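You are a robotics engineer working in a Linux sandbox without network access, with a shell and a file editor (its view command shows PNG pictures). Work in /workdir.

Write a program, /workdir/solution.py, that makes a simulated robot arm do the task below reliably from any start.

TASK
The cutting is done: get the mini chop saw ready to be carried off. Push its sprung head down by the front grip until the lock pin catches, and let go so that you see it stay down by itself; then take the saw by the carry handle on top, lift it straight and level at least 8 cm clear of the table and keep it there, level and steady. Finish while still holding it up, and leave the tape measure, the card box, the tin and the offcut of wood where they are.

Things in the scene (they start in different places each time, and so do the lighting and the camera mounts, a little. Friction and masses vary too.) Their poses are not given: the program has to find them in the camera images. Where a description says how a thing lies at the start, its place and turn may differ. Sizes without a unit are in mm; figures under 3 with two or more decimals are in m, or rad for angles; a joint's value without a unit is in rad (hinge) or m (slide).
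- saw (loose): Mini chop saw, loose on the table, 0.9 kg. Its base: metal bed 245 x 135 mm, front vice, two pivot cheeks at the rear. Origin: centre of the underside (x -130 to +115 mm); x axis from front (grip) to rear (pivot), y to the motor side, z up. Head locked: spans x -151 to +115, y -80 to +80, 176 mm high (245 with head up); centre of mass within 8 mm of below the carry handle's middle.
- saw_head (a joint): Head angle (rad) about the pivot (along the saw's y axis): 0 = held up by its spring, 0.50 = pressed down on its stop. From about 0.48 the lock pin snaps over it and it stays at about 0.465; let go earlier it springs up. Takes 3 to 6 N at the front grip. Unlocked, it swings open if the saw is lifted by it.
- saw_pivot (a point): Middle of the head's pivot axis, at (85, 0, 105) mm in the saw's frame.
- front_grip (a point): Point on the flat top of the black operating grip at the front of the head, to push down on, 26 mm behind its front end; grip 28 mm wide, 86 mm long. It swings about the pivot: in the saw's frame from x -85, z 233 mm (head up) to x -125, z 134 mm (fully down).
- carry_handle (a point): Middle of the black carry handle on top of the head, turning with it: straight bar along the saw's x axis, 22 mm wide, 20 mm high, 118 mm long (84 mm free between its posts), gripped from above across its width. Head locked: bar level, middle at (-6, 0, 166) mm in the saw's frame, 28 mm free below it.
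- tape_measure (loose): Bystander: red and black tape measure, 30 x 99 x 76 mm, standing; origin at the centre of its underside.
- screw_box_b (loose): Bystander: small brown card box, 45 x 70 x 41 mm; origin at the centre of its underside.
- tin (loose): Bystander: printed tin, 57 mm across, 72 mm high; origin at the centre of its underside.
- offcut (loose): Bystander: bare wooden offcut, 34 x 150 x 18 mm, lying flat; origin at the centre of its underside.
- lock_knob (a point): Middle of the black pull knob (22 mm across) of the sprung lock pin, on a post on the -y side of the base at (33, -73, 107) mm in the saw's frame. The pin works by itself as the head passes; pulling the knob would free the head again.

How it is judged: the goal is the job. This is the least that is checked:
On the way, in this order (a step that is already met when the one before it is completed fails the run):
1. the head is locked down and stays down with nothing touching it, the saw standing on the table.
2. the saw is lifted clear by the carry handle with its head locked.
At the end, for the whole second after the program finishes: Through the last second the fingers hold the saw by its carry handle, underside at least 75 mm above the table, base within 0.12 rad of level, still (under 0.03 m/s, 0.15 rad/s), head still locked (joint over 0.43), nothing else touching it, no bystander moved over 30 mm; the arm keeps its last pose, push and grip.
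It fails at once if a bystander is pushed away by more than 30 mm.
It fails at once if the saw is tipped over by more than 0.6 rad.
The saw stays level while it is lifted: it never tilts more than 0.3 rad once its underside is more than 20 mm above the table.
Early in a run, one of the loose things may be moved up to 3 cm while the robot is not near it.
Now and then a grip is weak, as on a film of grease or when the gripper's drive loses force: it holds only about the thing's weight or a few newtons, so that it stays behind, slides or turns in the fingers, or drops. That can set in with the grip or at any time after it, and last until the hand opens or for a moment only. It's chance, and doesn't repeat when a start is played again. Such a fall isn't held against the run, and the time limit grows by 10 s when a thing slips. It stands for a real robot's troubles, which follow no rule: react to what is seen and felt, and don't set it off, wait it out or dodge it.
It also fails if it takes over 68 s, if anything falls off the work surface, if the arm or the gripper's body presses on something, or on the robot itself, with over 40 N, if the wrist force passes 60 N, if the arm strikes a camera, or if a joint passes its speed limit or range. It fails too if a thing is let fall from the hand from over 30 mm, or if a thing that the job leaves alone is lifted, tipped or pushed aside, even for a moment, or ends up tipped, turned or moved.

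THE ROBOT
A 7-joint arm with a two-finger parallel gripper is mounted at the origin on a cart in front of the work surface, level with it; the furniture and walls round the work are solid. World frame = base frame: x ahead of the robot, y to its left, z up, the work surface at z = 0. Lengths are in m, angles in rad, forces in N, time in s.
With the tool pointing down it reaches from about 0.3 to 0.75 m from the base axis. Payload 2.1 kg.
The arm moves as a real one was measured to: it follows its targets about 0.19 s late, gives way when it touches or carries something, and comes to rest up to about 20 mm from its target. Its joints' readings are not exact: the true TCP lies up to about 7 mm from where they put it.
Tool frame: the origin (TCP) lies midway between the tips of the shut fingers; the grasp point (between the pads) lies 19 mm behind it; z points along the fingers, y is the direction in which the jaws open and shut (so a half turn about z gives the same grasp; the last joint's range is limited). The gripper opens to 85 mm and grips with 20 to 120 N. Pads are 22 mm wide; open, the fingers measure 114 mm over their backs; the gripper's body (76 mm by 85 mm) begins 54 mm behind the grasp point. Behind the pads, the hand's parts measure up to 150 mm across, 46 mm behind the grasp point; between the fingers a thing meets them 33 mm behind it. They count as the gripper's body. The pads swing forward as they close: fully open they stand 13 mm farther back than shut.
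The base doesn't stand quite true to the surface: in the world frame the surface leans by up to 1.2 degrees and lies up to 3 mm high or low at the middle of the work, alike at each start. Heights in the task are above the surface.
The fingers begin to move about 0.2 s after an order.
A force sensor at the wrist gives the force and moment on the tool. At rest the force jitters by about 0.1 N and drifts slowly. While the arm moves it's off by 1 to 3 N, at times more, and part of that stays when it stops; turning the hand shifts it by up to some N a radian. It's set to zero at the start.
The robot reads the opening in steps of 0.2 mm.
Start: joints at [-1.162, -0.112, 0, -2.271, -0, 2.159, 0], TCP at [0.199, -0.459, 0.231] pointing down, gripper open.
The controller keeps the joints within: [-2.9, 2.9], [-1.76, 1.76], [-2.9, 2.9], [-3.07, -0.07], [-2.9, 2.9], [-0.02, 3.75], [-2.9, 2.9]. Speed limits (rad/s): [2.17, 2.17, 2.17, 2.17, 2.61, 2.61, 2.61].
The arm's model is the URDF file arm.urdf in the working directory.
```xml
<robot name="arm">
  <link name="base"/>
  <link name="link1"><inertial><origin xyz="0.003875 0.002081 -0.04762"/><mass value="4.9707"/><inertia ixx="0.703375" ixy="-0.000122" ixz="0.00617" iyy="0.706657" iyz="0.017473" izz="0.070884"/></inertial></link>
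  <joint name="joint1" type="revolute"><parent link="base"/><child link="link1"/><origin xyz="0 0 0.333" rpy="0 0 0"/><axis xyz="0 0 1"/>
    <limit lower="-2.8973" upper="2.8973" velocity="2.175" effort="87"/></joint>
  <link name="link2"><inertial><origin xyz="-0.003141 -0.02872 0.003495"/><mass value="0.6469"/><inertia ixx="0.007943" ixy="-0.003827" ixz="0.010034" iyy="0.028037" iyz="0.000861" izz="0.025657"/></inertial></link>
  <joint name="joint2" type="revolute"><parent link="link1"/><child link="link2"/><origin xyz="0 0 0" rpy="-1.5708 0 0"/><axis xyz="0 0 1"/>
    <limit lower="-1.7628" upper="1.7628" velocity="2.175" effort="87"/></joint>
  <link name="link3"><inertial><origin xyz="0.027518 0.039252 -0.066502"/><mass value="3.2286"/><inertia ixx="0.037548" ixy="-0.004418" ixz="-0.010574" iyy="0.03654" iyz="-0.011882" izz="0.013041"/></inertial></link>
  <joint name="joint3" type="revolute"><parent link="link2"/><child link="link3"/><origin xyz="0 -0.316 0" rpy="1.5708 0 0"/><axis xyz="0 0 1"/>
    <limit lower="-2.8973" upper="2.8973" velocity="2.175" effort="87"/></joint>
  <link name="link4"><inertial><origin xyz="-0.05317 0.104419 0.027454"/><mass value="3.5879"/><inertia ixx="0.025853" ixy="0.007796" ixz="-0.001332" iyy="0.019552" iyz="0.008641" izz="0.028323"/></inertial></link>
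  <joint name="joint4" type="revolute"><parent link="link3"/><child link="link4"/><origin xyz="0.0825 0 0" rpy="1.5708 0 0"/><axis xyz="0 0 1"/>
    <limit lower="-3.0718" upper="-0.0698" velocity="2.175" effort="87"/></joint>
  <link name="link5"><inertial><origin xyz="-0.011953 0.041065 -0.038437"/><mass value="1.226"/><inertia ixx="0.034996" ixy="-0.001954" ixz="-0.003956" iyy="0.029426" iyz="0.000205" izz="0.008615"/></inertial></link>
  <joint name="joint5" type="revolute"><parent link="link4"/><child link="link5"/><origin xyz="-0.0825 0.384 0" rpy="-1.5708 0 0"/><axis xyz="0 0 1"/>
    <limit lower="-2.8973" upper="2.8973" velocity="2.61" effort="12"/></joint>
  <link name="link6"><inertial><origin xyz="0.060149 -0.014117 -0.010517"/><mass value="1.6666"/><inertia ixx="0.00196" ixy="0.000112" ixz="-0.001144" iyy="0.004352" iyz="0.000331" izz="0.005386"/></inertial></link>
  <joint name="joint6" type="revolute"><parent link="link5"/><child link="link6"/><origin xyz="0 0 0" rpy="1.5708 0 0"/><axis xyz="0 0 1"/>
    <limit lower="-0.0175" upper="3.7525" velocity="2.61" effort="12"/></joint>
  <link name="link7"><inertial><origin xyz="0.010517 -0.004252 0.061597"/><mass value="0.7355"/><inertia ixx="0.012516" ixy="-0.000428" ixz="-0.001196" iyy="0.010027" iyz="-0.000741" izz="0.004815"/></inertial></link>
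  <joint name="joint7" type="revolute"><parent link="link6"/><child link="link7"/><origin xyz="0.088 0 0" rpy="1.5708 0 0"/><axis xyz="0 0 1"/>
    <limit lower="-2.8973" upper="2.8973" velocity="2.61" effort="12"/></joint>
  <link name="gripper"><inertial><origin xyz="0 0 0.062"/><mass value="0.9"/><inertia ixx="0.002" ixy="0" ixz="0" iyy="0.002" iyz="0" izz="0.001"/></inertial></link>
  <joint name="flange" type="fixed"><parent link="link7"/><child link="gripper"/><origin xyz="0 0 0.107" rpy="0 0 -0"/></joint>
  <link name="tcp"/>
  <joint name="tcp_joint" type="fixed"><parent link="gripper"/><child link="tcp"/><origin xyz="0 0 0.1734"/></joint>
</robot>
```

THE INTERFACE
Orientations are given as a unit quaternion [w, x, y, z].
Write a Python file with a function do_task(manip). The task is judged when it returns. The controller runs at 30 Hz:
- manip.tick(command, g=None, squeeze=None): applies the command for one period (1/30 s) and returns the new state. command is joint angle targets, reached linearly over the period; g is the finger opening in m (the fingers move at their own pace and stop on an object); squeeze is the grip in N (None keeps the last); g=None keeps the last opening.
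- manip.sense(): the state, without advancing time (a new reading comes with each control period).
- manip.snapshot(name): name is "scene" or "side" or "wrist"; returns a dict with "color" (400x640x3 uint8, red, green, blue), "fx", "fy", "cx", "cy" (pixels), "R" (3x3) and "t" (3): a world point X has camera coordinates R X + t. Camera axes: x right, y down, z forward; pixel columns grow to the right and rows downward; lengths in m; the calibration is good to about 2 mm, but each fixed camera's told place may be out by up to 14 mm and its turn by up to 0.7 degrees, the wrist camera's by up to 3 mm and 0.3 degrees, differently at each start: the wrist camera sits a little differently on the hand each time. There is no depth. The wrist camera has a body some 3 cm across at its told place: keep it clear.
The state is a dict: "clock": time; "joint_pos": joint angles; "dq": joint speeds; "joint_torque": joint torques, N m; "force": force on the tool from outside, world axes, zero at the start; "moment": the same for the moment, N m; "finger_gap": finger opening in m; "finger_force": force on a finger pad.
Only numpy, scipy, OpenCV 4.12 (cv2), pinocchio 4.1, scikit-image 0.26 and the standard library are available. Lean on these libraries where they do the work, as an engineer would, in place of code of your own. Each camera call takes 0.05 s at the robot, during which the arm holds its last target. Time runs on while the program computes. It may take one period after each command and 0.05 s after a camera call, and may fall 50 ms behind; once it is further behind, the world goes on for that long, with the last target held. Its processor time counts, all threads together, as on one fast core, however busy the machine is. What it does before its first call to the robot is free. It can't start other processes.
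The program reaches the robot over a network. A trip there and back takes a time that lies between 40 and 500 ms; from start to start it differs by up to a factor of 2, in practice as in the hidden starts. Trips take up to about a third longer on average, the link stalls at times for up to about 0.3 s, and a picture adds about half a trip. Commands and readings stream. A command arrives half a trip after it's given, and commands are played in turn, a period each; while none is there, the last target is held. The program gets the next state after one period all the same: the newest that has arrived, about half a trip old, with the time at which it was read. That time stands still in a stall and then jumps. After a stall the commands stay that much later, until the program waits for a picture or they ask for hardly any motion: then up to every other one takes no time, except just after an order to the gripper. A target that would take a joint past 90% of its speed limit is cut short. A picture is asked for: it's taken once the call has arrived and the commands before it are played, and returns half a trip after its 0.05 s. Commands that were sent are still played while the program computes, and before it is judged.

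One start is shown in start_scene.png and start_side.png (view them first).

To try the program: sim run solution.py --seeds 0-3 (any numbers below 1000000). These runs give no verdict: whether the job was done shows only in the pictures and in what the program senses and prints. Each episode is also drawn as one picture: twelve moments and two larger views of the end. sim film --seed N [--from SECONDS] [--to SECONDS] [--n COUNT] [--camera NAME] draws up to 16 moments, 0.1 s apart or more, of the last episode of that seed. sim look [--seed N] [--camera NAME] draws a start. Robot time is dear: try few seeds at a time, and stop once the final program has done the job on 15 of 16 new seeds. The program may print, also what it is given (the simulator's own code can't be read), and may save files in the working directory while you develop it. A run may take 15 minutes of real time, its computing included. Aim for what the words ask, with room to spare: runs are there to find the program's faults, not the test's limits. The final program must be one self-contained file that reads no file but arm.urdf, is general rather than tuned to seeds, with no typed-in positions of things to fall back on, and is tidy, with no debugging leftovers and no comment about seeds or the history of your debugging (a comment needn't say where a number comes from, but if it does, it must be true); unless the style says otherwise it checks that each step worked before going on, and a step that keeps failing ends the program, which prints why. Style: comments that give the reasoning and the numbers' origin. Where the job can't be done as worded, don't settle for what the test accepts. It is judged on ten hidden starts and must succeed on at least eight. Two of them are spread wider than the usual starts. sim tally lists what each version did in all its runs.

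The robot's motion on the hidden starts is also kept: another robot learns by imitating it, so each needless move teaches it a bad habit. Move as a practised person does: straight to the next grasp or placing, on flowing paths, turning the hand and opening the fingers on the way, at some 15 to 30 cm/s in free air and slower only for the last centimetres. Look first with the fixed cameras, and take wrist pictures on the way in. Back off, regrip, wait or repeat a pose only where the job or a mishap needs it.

View /workdir/start_scene.png

View /workdir/start_side.png

```bash
cd /workdir; ls -la; sim --help; sim run --help; sim look --help; sim film --help; nproc; python3 -V
```

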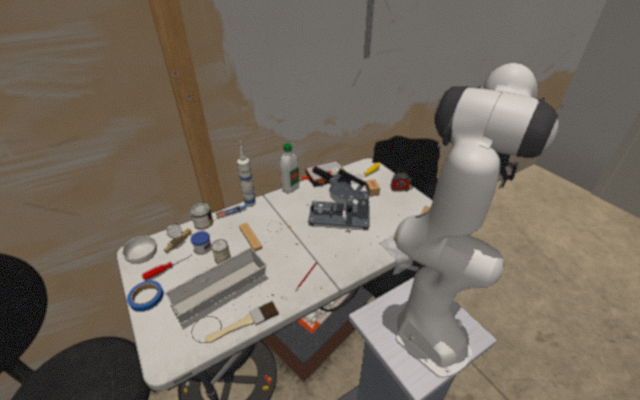

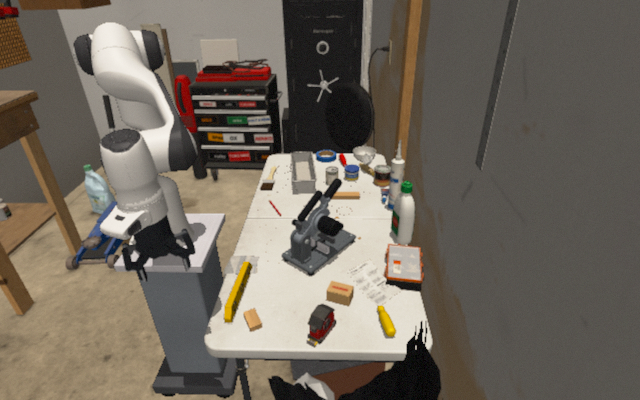

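```text
total 820
drwxr-xr-x  3 agent agent   4096 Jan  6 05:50 .
drwxr-xr-x 23 root  root    4096 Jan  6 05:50 ..
-rw-r--r--  1 agent agent   3563 Jan  1  1970 arm.urdf
drwxr-xr-x  2 agent agent   4096 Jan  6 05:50 pics
-rw-r--r--  1 agent agent 411417 Jan  1  1970 start_scene.png
-rw-r--r--  1 agent agent 406685 Jan  1  1970 start_side.png
usage: sim [-h] {run,look,film,tally} ...

positional arguments:
  {run,look,film,tally}

options:
  -h, --help            show this help message and exit
usage: sim run [-h] [--seeds SEEDS] [--film] program

positional arguments:
  program

options:
  -h, --help     show this help message and exit
  --seeds SEEDS
  --film
usage: sim look [-h] [--seed SEED] [--camera CAMERA]

options:
  -h, --help       show this help message and exit
  --seed SEED
  --camera CAMERA
usage: sim film [-h] [--seed SEED] [--from START] [--to STOP] [--n N]
                [--camera CAMERA]

options:
  -h, --help       show this help message and exit
  --seed SEED
  --from START
  --to STOP
  --n N
  --camera CAMERA
4
Python 3.13.15
```

```bash
cd /workdir; ls pics; sim look --seed 1; sim look --seed 1 --camera wrist; sim look --seed 2 --camera side; ls pics; sim tally; python3 -c "import matplotlib; print('mpl')"; pip list 2>/dev/null
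```

```text
picture: /workdir/pics/look_1.png
picture: /workdir/pics/look_2.png
picture: /workdir/pics/look_3.png
look_1.png
look_2.png
look_3.png
no runs yet
Traceback (most recent call last):
  File "<string>", line 1, in <module>
    import matplotlib; print('mpl')
    ^^^^^^^^^^^^^^^^^
ModuleNotFoundError: No module named 'matplotlib'
```

View /workdir/pics/look_1.png

View /workdir/pics/look_2.png

View /workdir/pics/look_3.png

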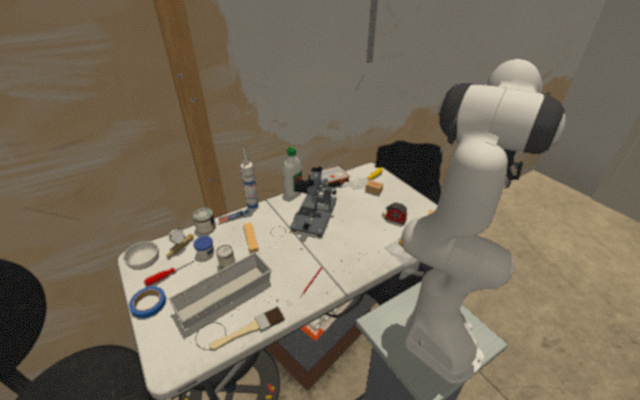

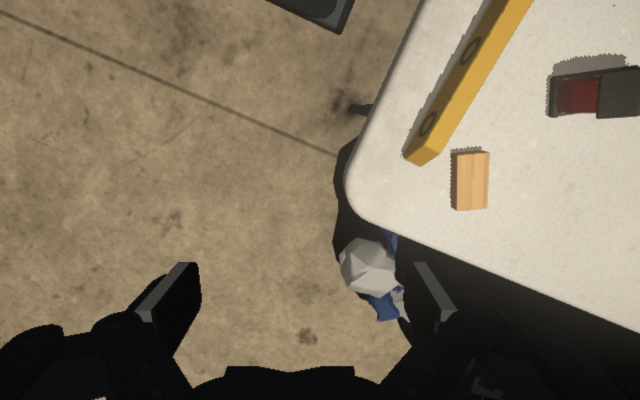

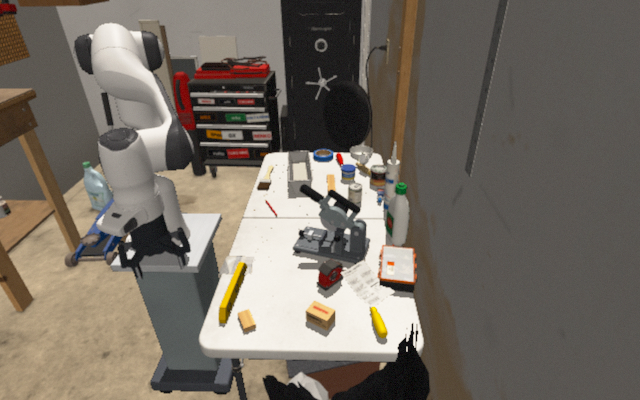

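```bash
mkdir -p /workdir/dev /workdir/data; cd /workdir; cat > dev/probe0.py <<'E'
import numpy as np, pickle, time
def do_task(manip):
    s=manip.sense(); print(s)
    out={}
    for n in ("scene","side","wrist"):
        d=manip.snapshot(n); out[n]=d
        print(n,{k:v for k,v in d.items() if k!='color'}, -np.array(d['R']).T@np.array(d['t']), manip.sense()['clock'])
    out['state']=s
    pickle.dump(out,open('data/p0_%d.pkl'%int(time.time()*1000%1e8),'wb'))
E
sim run dev/probe0.py --seeds 0; ls data pics
```

```text
seed 0: ran (2.18 s)
  peaks (forces smoothed over 0.04 s; joint_speed as a share of its limit): {'wrist_N': 0.06, 'joint_speed': 0.0}
  printed:
    {'clock': 0.0, 'joint_pos': array([-1.16200226e+00, -1.07849577e-01,  4.41048692e-06, -2.27032528e+00,
            1.61716509e-08,  2.15934480e+00,  4.34444552e-06]), 'dq': array([-0.00218963, -0.00121852, -0.00162048, -0.00062461,  0.00078808,
            0.00344   ,  0.00068718]), 'joint_torque': array([ -0.26812024, -26.51048694,  -0.40317763,  22.73207561,
             0.58009109,   2.54008701,  -0.05786173]), 'force': array([0., 0., 0.]), 'moment': array([-0.00156379, -0.00101152, -0.00235219]), 'finger_force': 0.0, 'finger_gap': 0.08533}
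    scene {'fx': 352.47365678682775, 'fy': 352.47365678682775, 'cx': 320.7070373686794, 'cy': 196.7014717971089, 'R': array([[-0.57124921, -0.82001481, -0.03535614],
           [-0.48218291,  0.37014052, -0.79403756],
           [ 0.66420929, -0.4365452 , -0.6068396 ]]), 't': array([0.28924427, 0.37272715, 1.04791815])} [-0.35108375  0.5566868   0.94210414] 0.2083
    side {'fx': 383.7277174206063, 'fy': 383.7277174206063, 'cx': 318.95864777379126, 'cy': 197.10061183947212, 'R': array([[ 0.99919519,  0.03624369, -0.01718624],
           [ 0.0040335 , -0.51707005, -0.85593358],
           [-0.03990868,  0.8551754 , -0.51680009]]), 't': array([-0.53062124,  0.12904181,  1.41134932])} [ 0.5859988  -1.12099589  0.8307173 ] 0.5417
    wrist {'fx': 343.14072491927493, 'fy': 343.14072491927493, 'cx': 318.45202763909185, 'cy': 202.40852824449303, 'R': array([[ 9.18015038e-01,  3.96545483e-01,  2.65590955e-04],
           [ 3.81280488e-01, -8.82859748e-01,  2.74196747e-01],
           [ 1.08965961e-01, -2.51615472e-01, -9.61673580e-01]]), 't': array([-0.00549769, -0.51685258,  0.24069315])} [ 0.1758854  -0.39356613  0.373189  ] 0.8083
1 run
data:
p0_14678176.pkl

pics:
look_1.png
look_2.png
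look_3.png
```

```bash
cd /workdir; for s in $(seq 3 18); do sim look --seed $s --camera side >/dev/null; done; ls pics; python3 - <<'E'
import cv2,numpy as np
ims=[cv2.resize(cv2.imread(f'pics/look_{i}.png')[130:370,190:450],None,fx=1.7,fy=1.7,interpolation=cv2.INTER_CUBIC) for i in range(4,20)]
cv2.imwrite('dev/m.png',np.vstack([np.hstack(ims[i*4:i*4+4]) for i in range(4)]))
E
```

View /workdir/dev/m.png

```text
look_1.png
look_10.png
look_11.png
look_12.png
look_13.png
look_14.png
look_15.png
look_16.png
look_17.png
look_18.png
look_19.png
look_2.png
look_3.png
look_4.png
look_5.png
look_6.png
look_7.png
look_8.png
look_9.png
```

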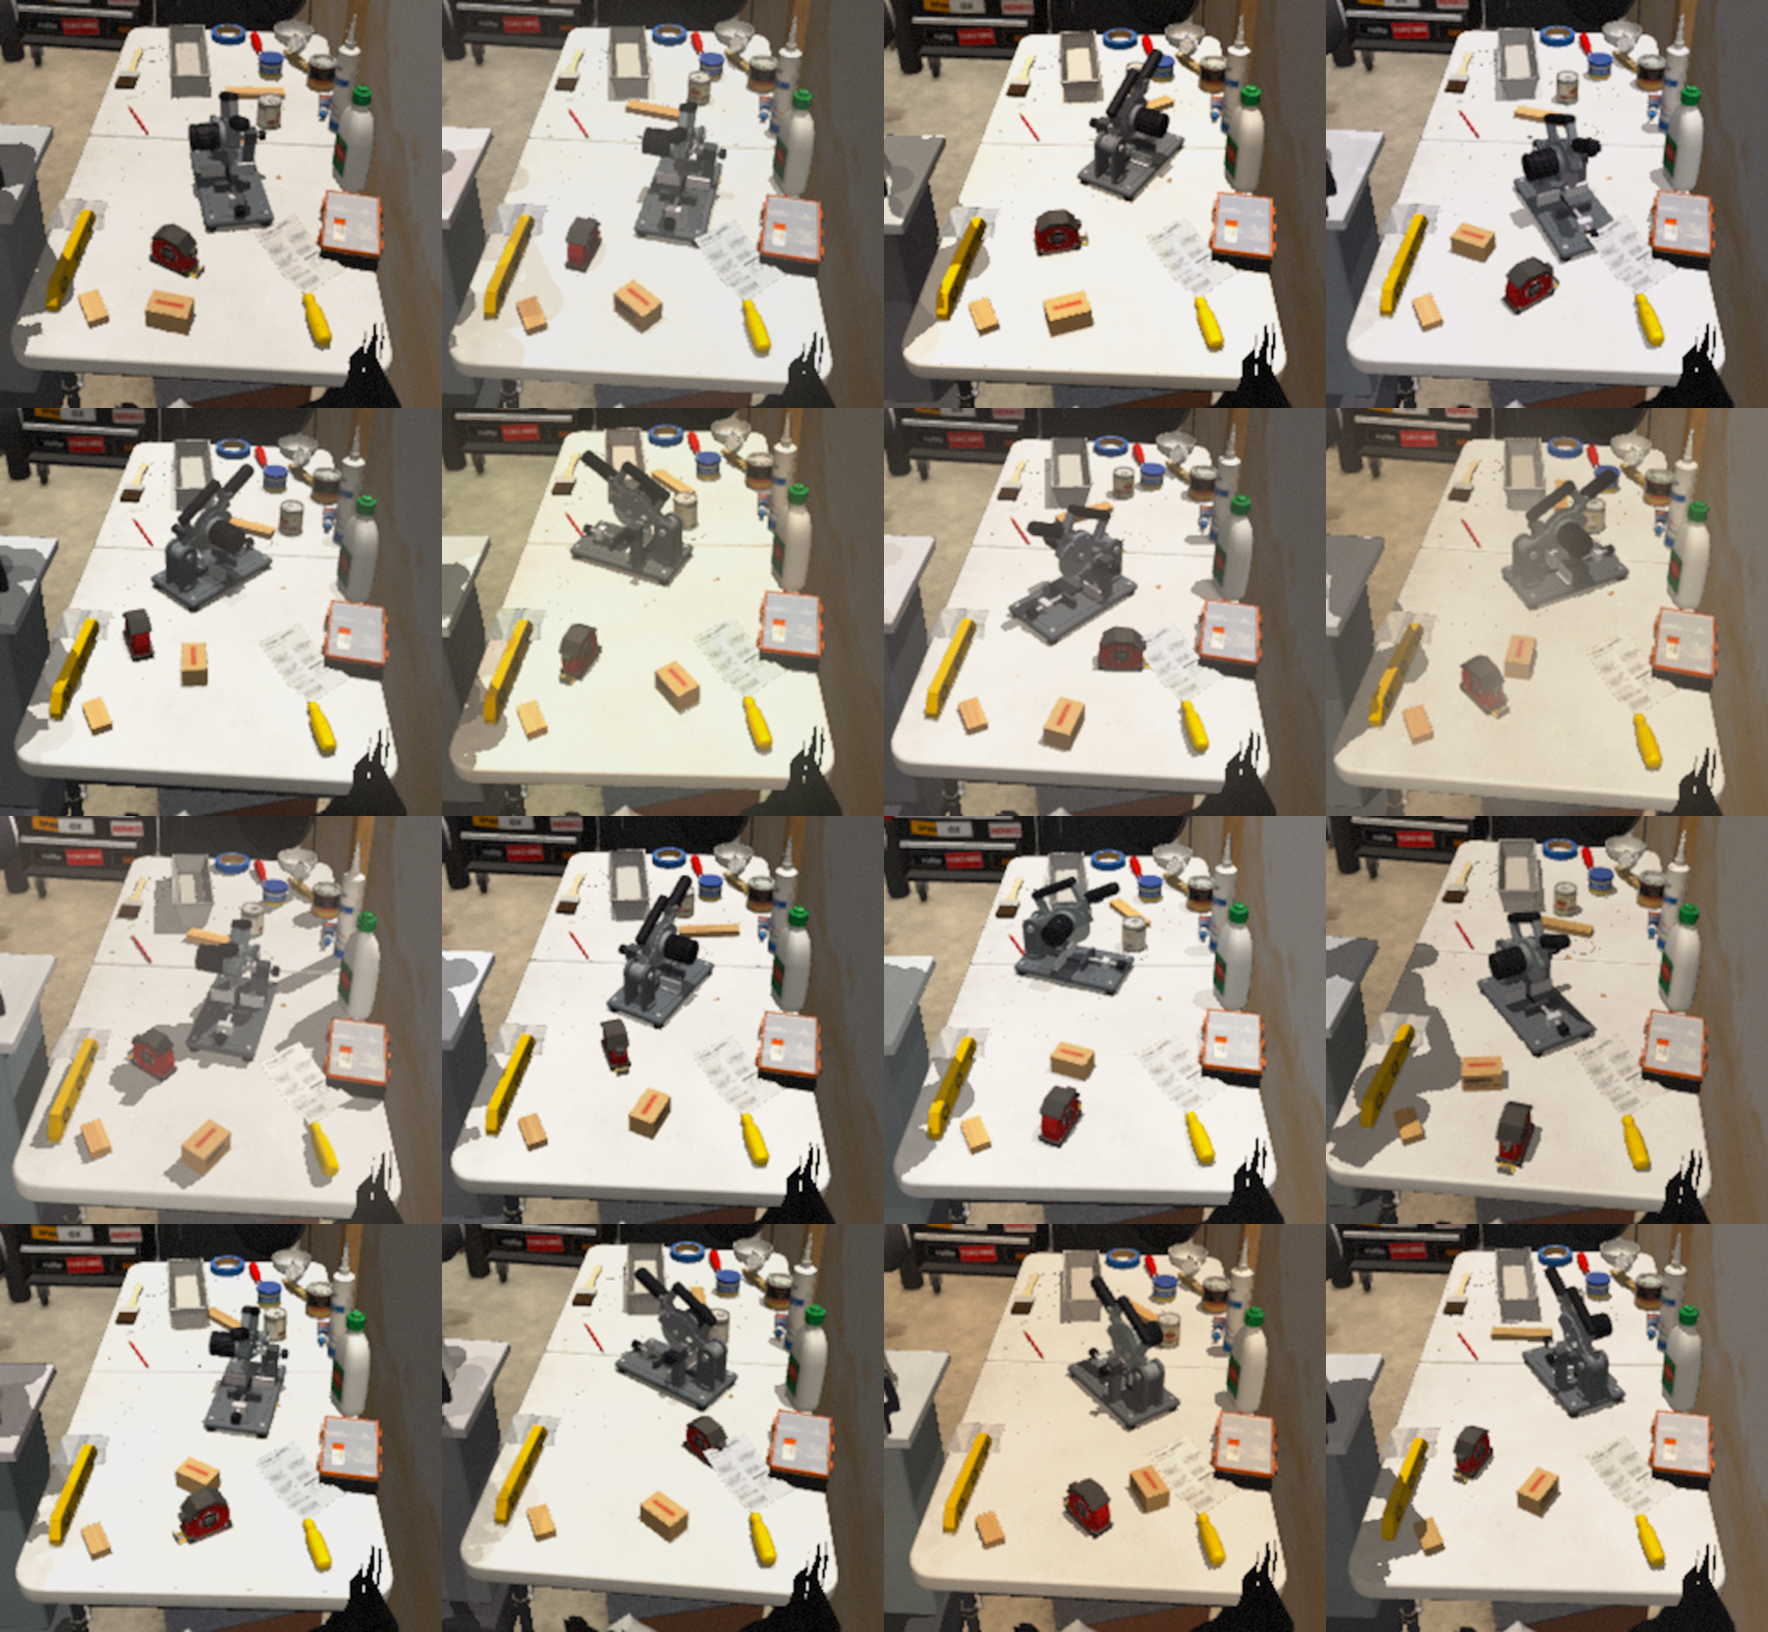

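```bash
cd /workdir; cat > dev/probe1.py <<'E'
import numpy as np, pickle, time, pinocchio as pin
from scipy.spatial.transform import Rotation as Ro
M=pin.buildModelFromUrdf('arm.urdf'); D=M.createData(); F=M.getFrameId('tcp')
def fk(q):
    pin.framesForwardKinematics(M,D,q); T=D.oMf[F]; return T.translation.copy(),T.rotation.copy()
def ik(p,R,q):
    q=q.copy()
    for i in range(100):
        pp,RR=fk(q); e=np.r_[p-pp,pin.log3(R@RR.T)]
        if np.abs(e).max()<1e-6: break
        J=pin.computeFrameJacobian(M,D,q,F,pin.LOCAL_WORLD_ALIGNED)
        J[:,2]*=0
        d=J.T@np.linalg.solve(J@J.T+1e-4*np.eye(6),e)
        q+=d*min(1,0.3/np.abs(d).max())
    return q
def down(y): return Ro.from_euler('z',y).as_matrix()@np.diag([1.,-1,-1])
def do_task(manip):
    s=manip.sense(); q=np.array([-1.162,-0.112,0,-2.271,0,2.159,0]); log=[]; pics=[]
    def snap(n):
        d=manip.snapshot(n); d['state']=manip.sense(); d['name']=n; pics.append(d)
    snap('scene');snap('side')
    def go(p,R,T,g=None):
        nonlocal q
        q1=ik(np.array(p),R,q); print(q1.round(2)); n=int(T*30)
        for i in range(1,n+20):
            u=min(1,i/n); u=u**3*(10-15*u+6*u*u)
            c=q+(q1-q)*u; s=manip.tick(c,g); log.append((c,s))
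        q=q1
        print('err',(fk(s['joint_pos'])[0]-p).round(4),s['force'].round(2))
    C=np.array([0.52,-0.07,0.10])
    def look(az,el,dist,yaw,T=1.5,g=None):
        d=np.array([np.cos(az)*np.cos(el),np.sin(az)*np.cos(el),np.sin(el)])
        R=Ro.align_vectors([d],[[0,0,1]])[0].as_matrix()@down(yaw)
        go(C+d*dist+R[:,0]*0.02,R,T,g); snap('wrist')
    go([0.33,-0.35,0.38],down(-0.8),1.5)
    look(0,np.pi/2,0.28,0)
    look(0,np.pi/2,0.22,-1.2)
    look(-1.57,0.85,0.24,-0.3,2)
    look(-2.4,0.9,0.22,0,1.5)
    look(0,np.pi/2,0.23,0.6,1.5)
    look(2.4,0.9,0.25,0,2)
    look(1.3,0.9,0.28,0,1.5)
    look(0,1.15,0.26,0,2)
    look(0,np.pi/2,0.25,0,1.5,0.0)
    pickle.dump((pics,log),open('data/p1.pkl','wb'))
E
sim run dev/probe1.py --seeds 0; python3 - <<'E'
import pickle,cv2,numpy as np
pics,log=pickle.load(open('data/p1.pkl','rb'))
ims=[p['color'][...,::-1] for p in pics[2:]]
cv2.imwrite('dev/m.png',np.vstack([np.hstack(ims[i*3:i*3+3]) for i in range(3)]))
E
```

View /workdir/dev/m.png

```text
seed 0: ran (27.5 s)
  peaks (forces smoothed over 0.04 s; joint_speed as a share of its limit): {'wrist_N': 19.61, 'joint_speed': 0.67}
  printed:
    [-0.81 -0.25  0.   -2.03 -0.    1.78 -0.01]
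    err [ 0.0028 -0.0034 -0.0073] [-3.31  0.08 -0.36]
    [-0.13 -0.06  0.   -1.82 -0.    1.76 -0.13]
    err [ 0.0005  0.0019 -0.006 ] [-8.85 -3.43 -0.26]
    [-0.17 -0.08  0.   -2.   -0.    1.92  1.03]
    err [ 0.0001  0.0012 -0.0027] [-0.18  0.28  0.06]
    [-0.67  0.46  0.   -1.46  0.55  1.44 -0.43]
    err [-0.0018 -0.0029 -0.0081] [-7.04 -2.65  4.48]
    [-0.66 -0.35  0.   -2.5   0.8   2.11 -1.11]
    err [-0.0011  0.0003 -0.0035] [-8.15 -2.69 -0.8 ]
    [-0.11 -0.07  0.   -1.96 -0.    1.89 -0.71]
    err [-0.0004  0.0031 -0.0063] [-10.38  -8.66  -0.44]
    [ 0.37 -0.65  0.   -2.72 -0.79  2.23  0.82]
    err [-0.0002 -0.0017 -0.0033] [-7.41 -5.12 -5.34]
    [ 0.41  0.45  0.   -1.35 -0.52  1.37  0.42]
    err [ 0.0035 -0.0027 -0.0064] [-9.04 -4.98 -1.65]
    [-0.09  0.97  0.   -0.37 -0.04  0.92 -0.11]
    err [-0.0155 -0.0016 -0.0128] [-8.89 -3.33  2.95]
    [-0.13  1.53  0.    0.96 -0.    0.57 -0.13]
    err [-0.0022  0.0058 -0.1819] [-6.83  0.58 21.24]
seed 0 drawn, picture: /workdir/pics/film_2_0.png
1 run
```

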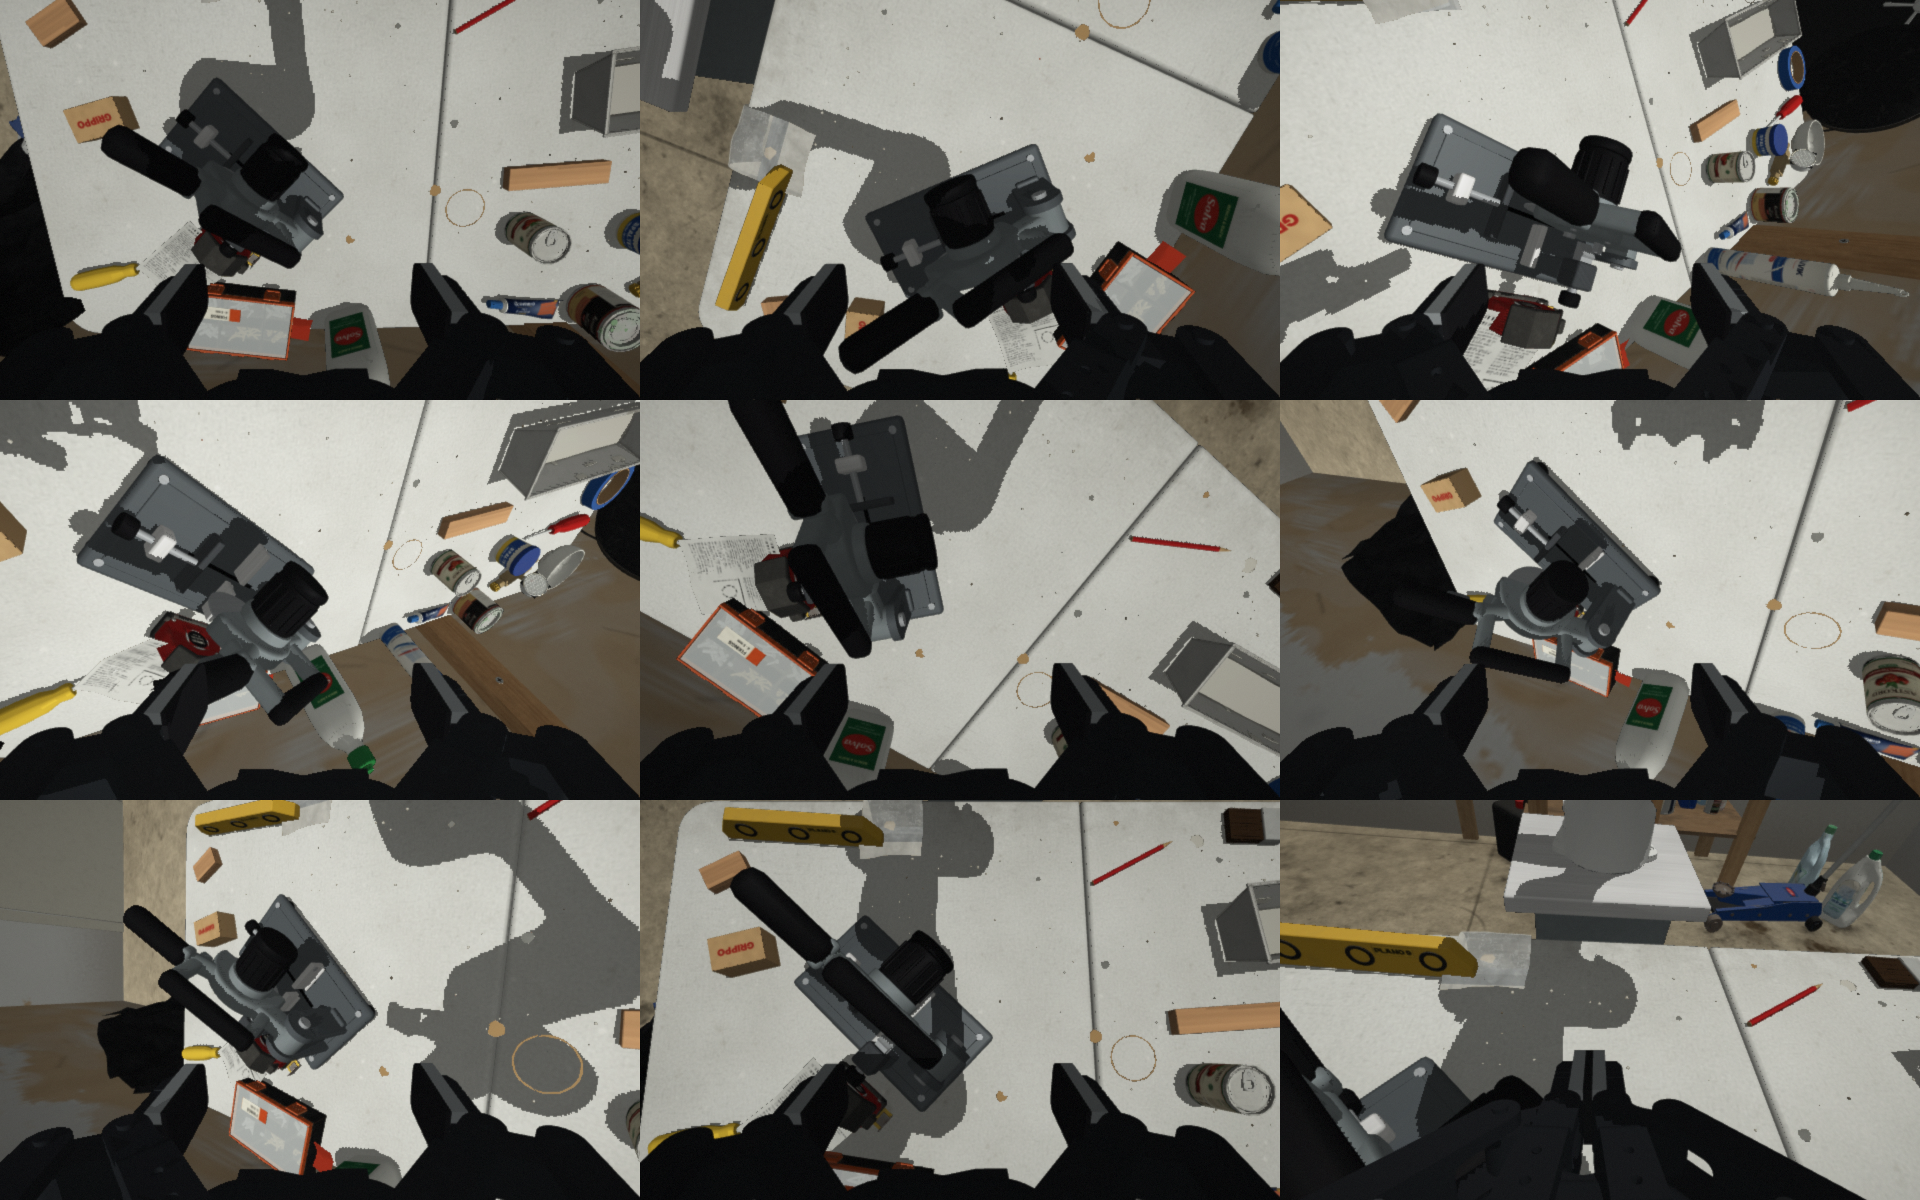

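View /workdir/pics/film_2_0.png

```bash
cd /workdir; cat > dev/plot.py <<'E'
import cv2,numpy as np
COL=[(0,0,220),(0,160,0),(220,0,0),(0,160,200),(200,0,200),(160,160,0),(0,0,0)]
def plot(fn,t,panels,W=1600,H=260):
    out=[]
    for name,Y in panels:
        Y=np.asarray(Y,float).reshape(len(t),-1); im=np.full((H,W,3),255,np.uint8)
        lo,hi=np.nanmin(Y),np.nanmax(Y); hi+=1e-9
        X=(60+(np.asarray(t)-t[0])/(t[-1]-t[0])*(W-70))
        for k in range(int(np.ceil(t[0])),int(t[-1])+1):
            x=int(60+(k-t[0])/(t[-1]-t[0])*(W-70)); cv2.line(im,(x,0),(x,H),(225,)*3); cv2.putText(im,str(k),(x,H-2),0,.4,(0,0,0))
        for v in np.linspace(lo,hi,7):
            y=int(H-15-(v-lo)/(hi-lo)*(H-30)); cv2.line(im,(60,y),(W,y),(225,)*3); cv2.putText(im,'%.3g'%v,(0,y+4),0,.4,(0,0,0))
        for j in range(Y.shape[1]):
            cv2.polylines(im,[np.c_[X,H-15-(Y[:,j]-lo)/(hi-lo)*(H-30)].astype(np.int32)],False,COL[j%7],1,cv2.LINE_AA)
        cv2.putText(im,name,(70,14),0,.5,(0,0,0)); out.append(im)
    cv2.imwrite(fn,np.vstack(out))
E
python3 - <<'E'
import pickle,cv2,numpy as np,sys
sys.path.insert(0,'dev')
from plot import plot
from probe1 import fk
pics,log=pickle.load(open('data/p1.pkl','rb'))
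log=log[:-70]
t=np.array([s['clock'] for c,s in log])
plot('dev/p.png',t,[('F',[s['force'] for c,s in log]),('M',[s['moment'] for c,s in log]),('q',[s['joint_pos'] for c,s in log]),('qerr',[np.clip(s['joint_pos']-c,-.03,.03) for c,s in log]),('perr',[np.clip(fk(s['joint_pos'])[0]-fk(c)[0],-.02,.02) for c,s in log])])
for p in pics[2:]:
    pp,R=fk(p['state']['joint_pos']); c=-p['R'].T@p['t']
    print((R.T@(c-pp)).round(4),(R.T@p['R'].T).round(4).ravel())
g=lambda im:(255*(im[...,::-1]/255.)**0.55).astype(np.uint8)
crops=[(2,80,50),(4,80,60),(5,60,30),(7,90,20),(8,100,60),(9,70,40)]
ims=[cv2.resize(g(pics[i]['color'])[y:y+300,x:x+330],None,fx=2,fy=2,interpolation=cv2.INTER_CUBIC) for i,x,y in crops]
cv2.imwrite('dev/m.png',np.vstack([np.hstack(ims[:3]),np.hstack(ims[3:])]))
E
```

View /workdir/dev/p.png

View /workdir/dev/m.png

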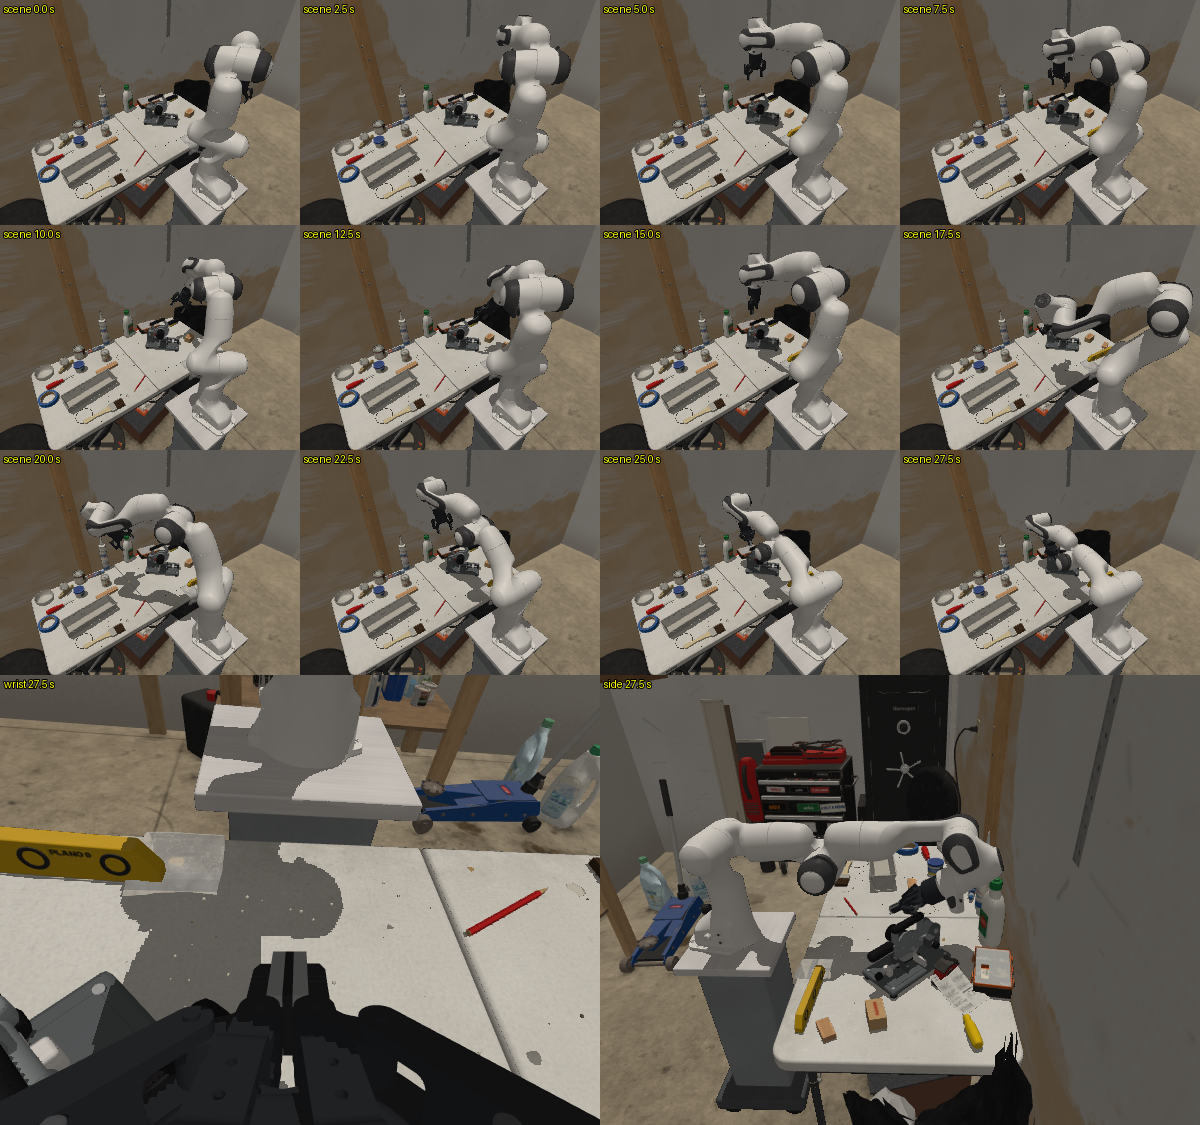

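```text
[-0.0693 -0.0049 -0.1433] [ 1.100e-03  9.608e-01  2.772e-01 -1.000e+00  1.100e-03  1.000e-04
 -3.000e-04 -2.772e-01  9.608e-01]
[-0.0693 -0.0049 -0.1433] [ 1.000e-03  9.608e-01  2.772e-01 -1.000e+00  1.000e-03  0.000e+00
 -3.000e-04 -2.772e-01  9.608e-01]
[-0.0693 -0.0049 -0.1433] [ 1.100e-03  9.608e-01  2.772e-01 -1.000e+00  1.100e-03  0.000e+00
 -3.000e-04 -2.772e-01  9.608e-01]
[-0.0693 -0.0049 -0.1433] [ 1.000e-03  9.608e-01  2.772e-01 -1.000e+00  1.100e-03  0.000e+00
 -3.000e-04 -2.772e-01  9.608e-01]
[-0.0693 -0.0049 -0.1433] [ 1.100e-03  9.608e-01  2.772e-01 -1.000e+00  1.100e-03  0.000e+00
 -3.000e-04 -2.772e-01  9.608e-01]
[-0.0693 -0.0049 -0.1433] [ 1.000e-03  9.608e-01  2.772e-01 -1.000e+00  1.100e-03  0.000e+00
 -3.000e-04 -2.772e-01  9.608e-01]
[-0.0693 -0.0049 -0.1433] [ 1.100e-03  9.608e-01  2.772e-01 -1.000e+00  1.100e-03  1.000e-04
 -2.000e-04 -2.772e-01  9.608e-01]
[-0.0692 -0.0049 -0.1432] [ 1.100e-03  9.609e-01  2.767e-01 -1.000e+00  1.100e-03  1.000e-04
 -2.000e-04 -2.767e-01  9.609e-01]
[-0.0726 -0.0074 -0.147 ] [-8.000e-04  9.562e-01  2.926e-01 -1.000e+00 -2.100e-03  3.900e-03
  4.300e-03 -2.926e-01  9.562e-01]
```

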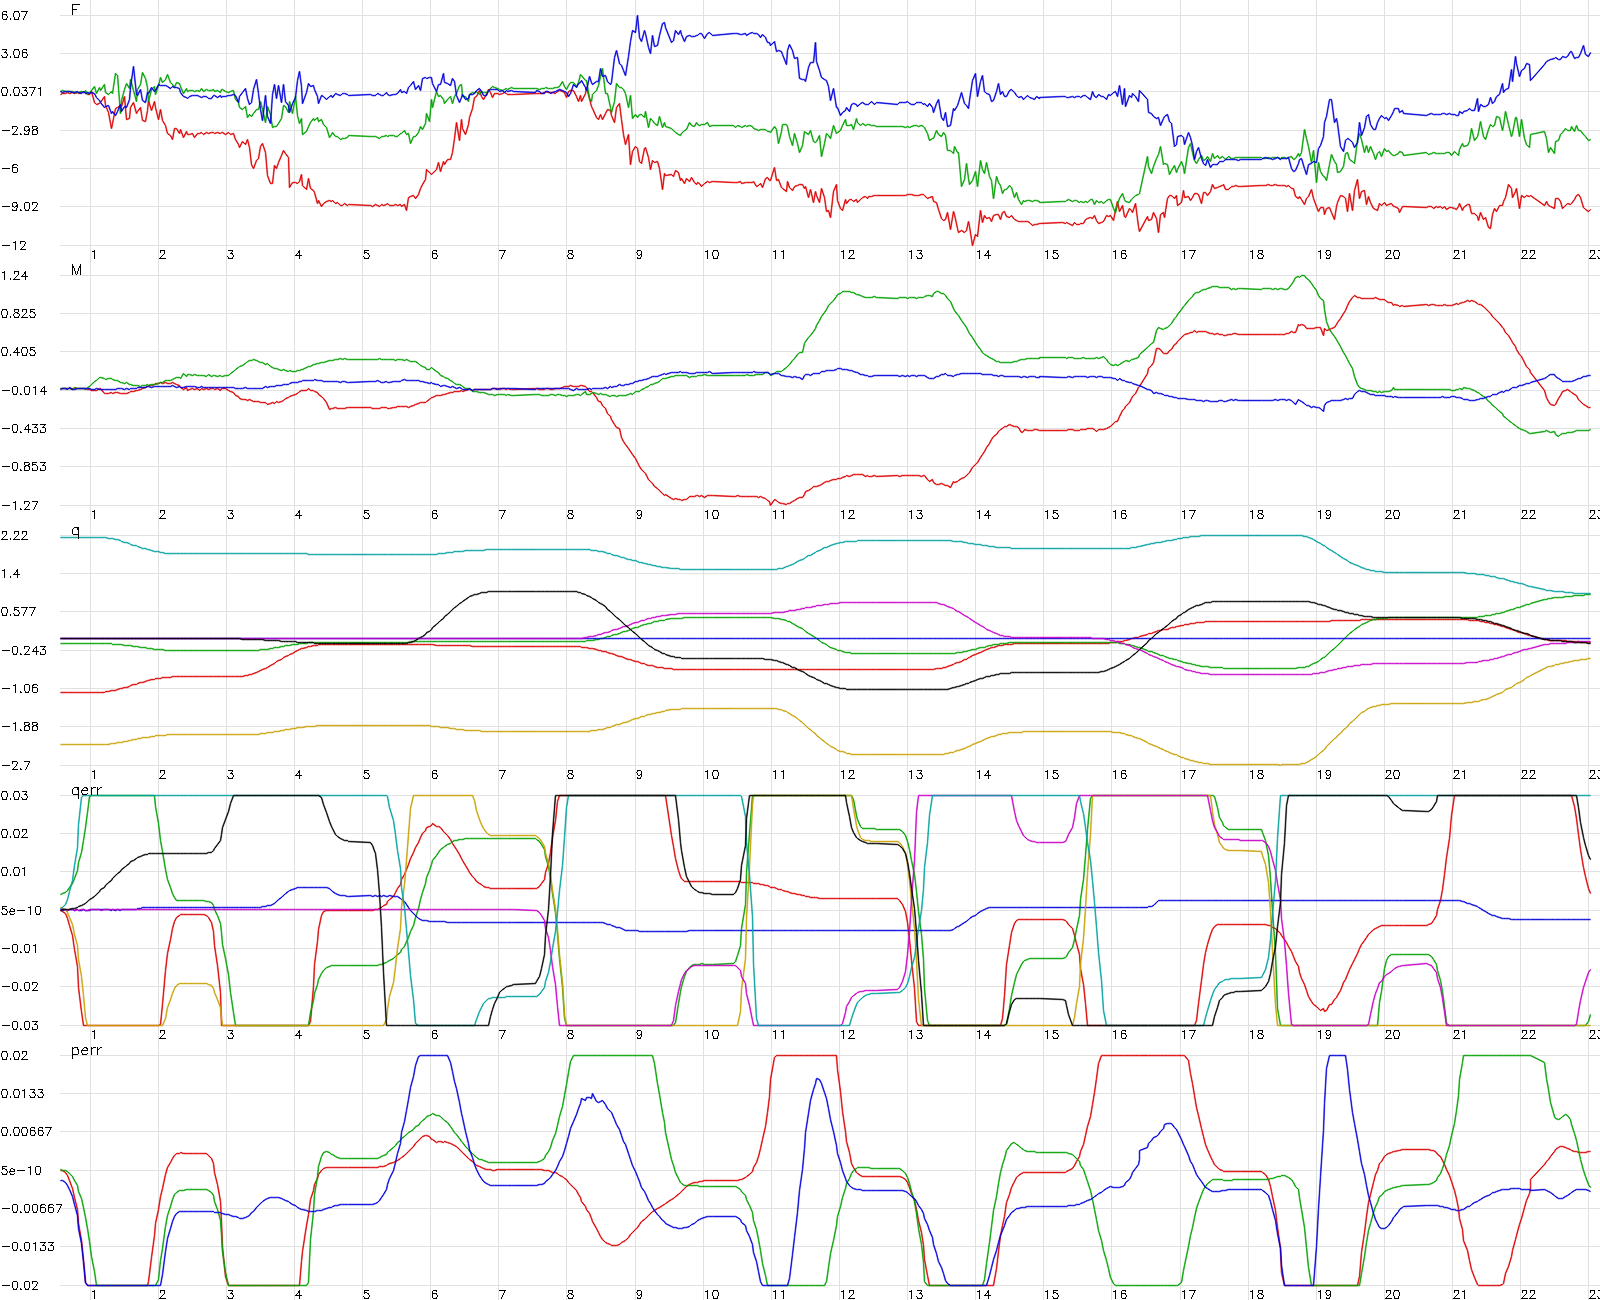

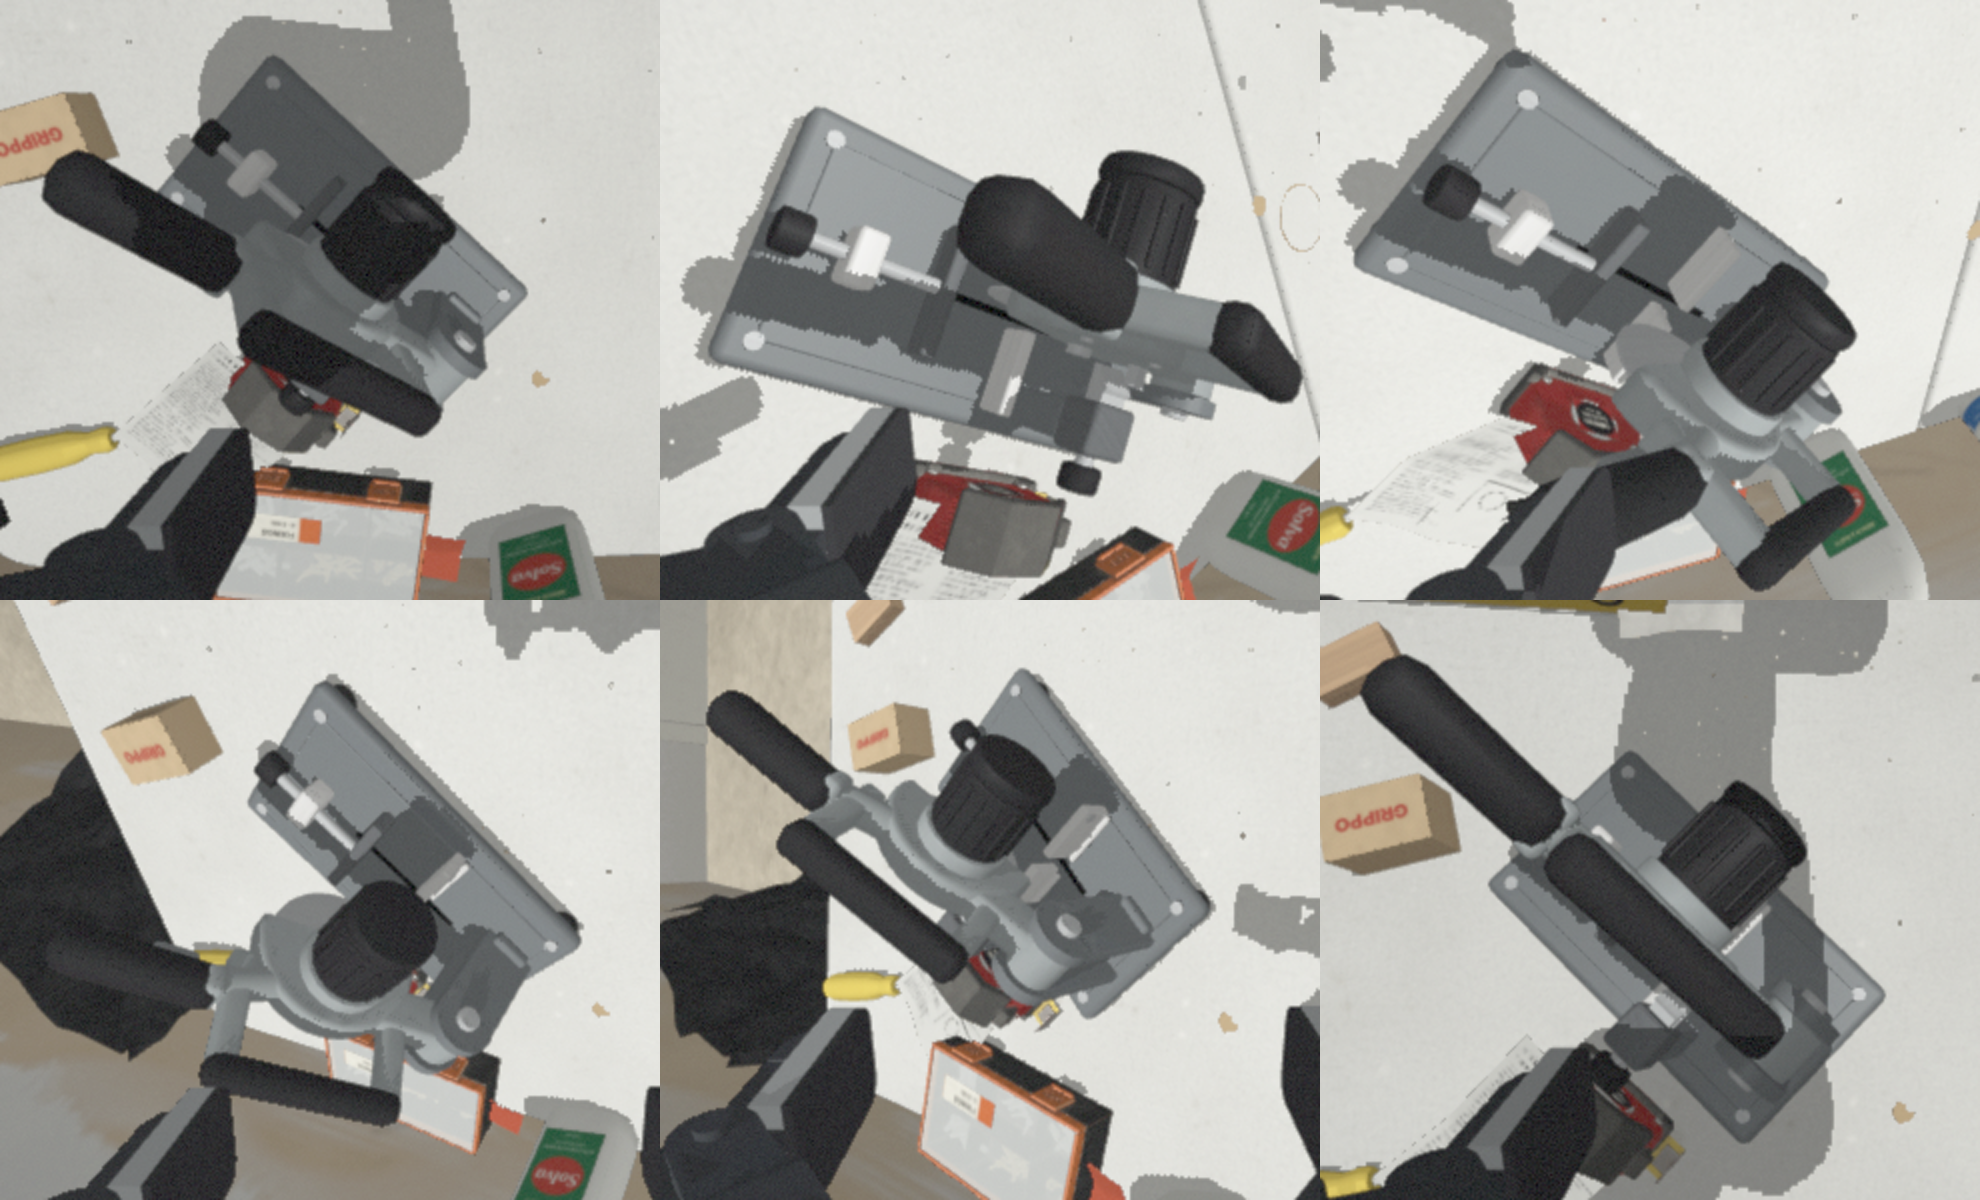

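```bash
cd /workdir; cat > dev/tri.py <<'E'
import pickle,cv2,numpy as np
pics,log=pickle.load(open('data/p1.pkl','rb'))
crops={2:(80,50,0,0),4:(80,60,660,0),5:(60,30,1320,0),7:(90,20,0,600),8:(100,60,660,600),9:(70,40,1320,600)}
def tri(obs):
    A=np.zeros((3,3));b=np.zeros(3);L=[]
    for v,(x,y) in obs.items():
        p=pics[v];ox,oy,tx,ty=crops[v]
        u=(x-tx+.5)/2-.5+ox;w=(y-ty+.5)/2-.5+oy
        d=p['R'].T@np.array([(u-p['cx'])/p['fx'],(w-p['cy'])/p['fy'],1]);d/=np.linalg.norm(d);c=-p['R'].T@p['t']
        P=np.eye(3)-np.outer(d,d);A+=P;b+=P@c;L.append((P,c))
    X=np.linalg.solve(A,b);return X,[round(1e3*np.linalg.norm(P@(X-c)),1) for P,c in L]
O=dict(FP={2:(272,82),4:(836,139),5:(1527,99),7:(320,716),8:(1015,690),9:(1628,772)},
FM={2:(177,197),4:(753,341),5:(1397,265),7:(261,808),9:(1511,883)},
RP={2:(503,295),7:(550,945),8:(1176,908),9:(1859,994)},RM={8:(1084,997),9:(1742,1116)},
vice={2:(210,137),4:(791,231),5:(1452,192),7:(272,768),8:(964,735)},
nut={2:(252,172),4:(862,258),5:(1522,228),7:(310,803)},
lock={2:(296,400),4:(1079,478),9:(1608,1070)},motor={7:(392,915),8:(1015,768),2:(420,202)},bolt={2:(467,343),7:(466,1020),8:(1070,925)},
gripf={2:(62,178),8:(720,705),9:(1385,680)},gripr={2:(228,272),7:(208,988),8:(822,795),9:(1548,828)},
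barf={2:(252,330),7:(205,1068),8:(788,835),9:(1565,858)},barr={2:(432,420),7:(397,1110),8:(957,968),9:(1768,1040)},
fence={5:(1705,268),7:(443,878),8:(1077,834)},jaw={2:(322,204),5:(1615,245),7:(362,843)})
X={k:tri(o) for k,o in O.items()}
ex=X['RP'][0]-X['FP'][0]+X['RM'][0]-X['FM'][0];yaw=np.arctan2(ex[1],ex[0])
R=np.array([[np.cos(yaw),-np.sin(yaw),0],[np.sin(yaw),np.cos(yaw),0],[0,0,1]])
c=sum(X[k][0] for k in('FP','FM','RP','RM'))/4+R[:,0]*.0075;c[2]=0
print(c,yaw)
for k,(x,r) in X.items(): print(k,(R.T@(x-c)*1e3).round(1),[float(a) for a in r])
E
python3 dev/tri.py
```

```text
[ 0.57871874 -0.15169686  0.        ] 0.783214913416535
FP [-117.4   52.2   30.4] [3.2, 8.1, 7.8, 9.7, 7.5, 1.3]
FM [-116.6  -52.2   33.2] [3.7, 7.1, 6.6, 11.3, 1.9]
RP [101.7  53.6  35.1] [5.7, 7.5, 4.0, 4.7]
RM [102.3 -53.6  36.4] [5.3, 5.3]
vice [-121.4   -1.1   44.2] [3.7, 8.9, 8.2, 9.2, 8.0]
nut [-87.7   2.   43.6] [4.6, 7.1, 5.8, 10.6]
lock [ 29.6 -70.3 109.9] [6.2, 6.6, 0.5]
motor [  5.1  76.5 135.6] [2.8, 2.4, 3.3]
bolt [ 89.1  30.1 115.2] [5.5, 4.6, 1.1]
gripf [-108.9    3.1  241.2] [1.9, 2.0, 1.5]
gripr [-39.8   3.9 207.2] [3.0, 3.5, 2.7, 1.5]
barf [-11.5   4.2 240.5] [5.3, 3.0, 3.1, 1.0]
barr [ 87.    6.1 186.3] [3.9, 7.1, 2.5, 4.8]
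fence [17.8 32.  39.1] [9.7, 5.6, 8.3]
jaw [-39.9  17.3  46.6] [2.6, 10.6, 9.8]
```

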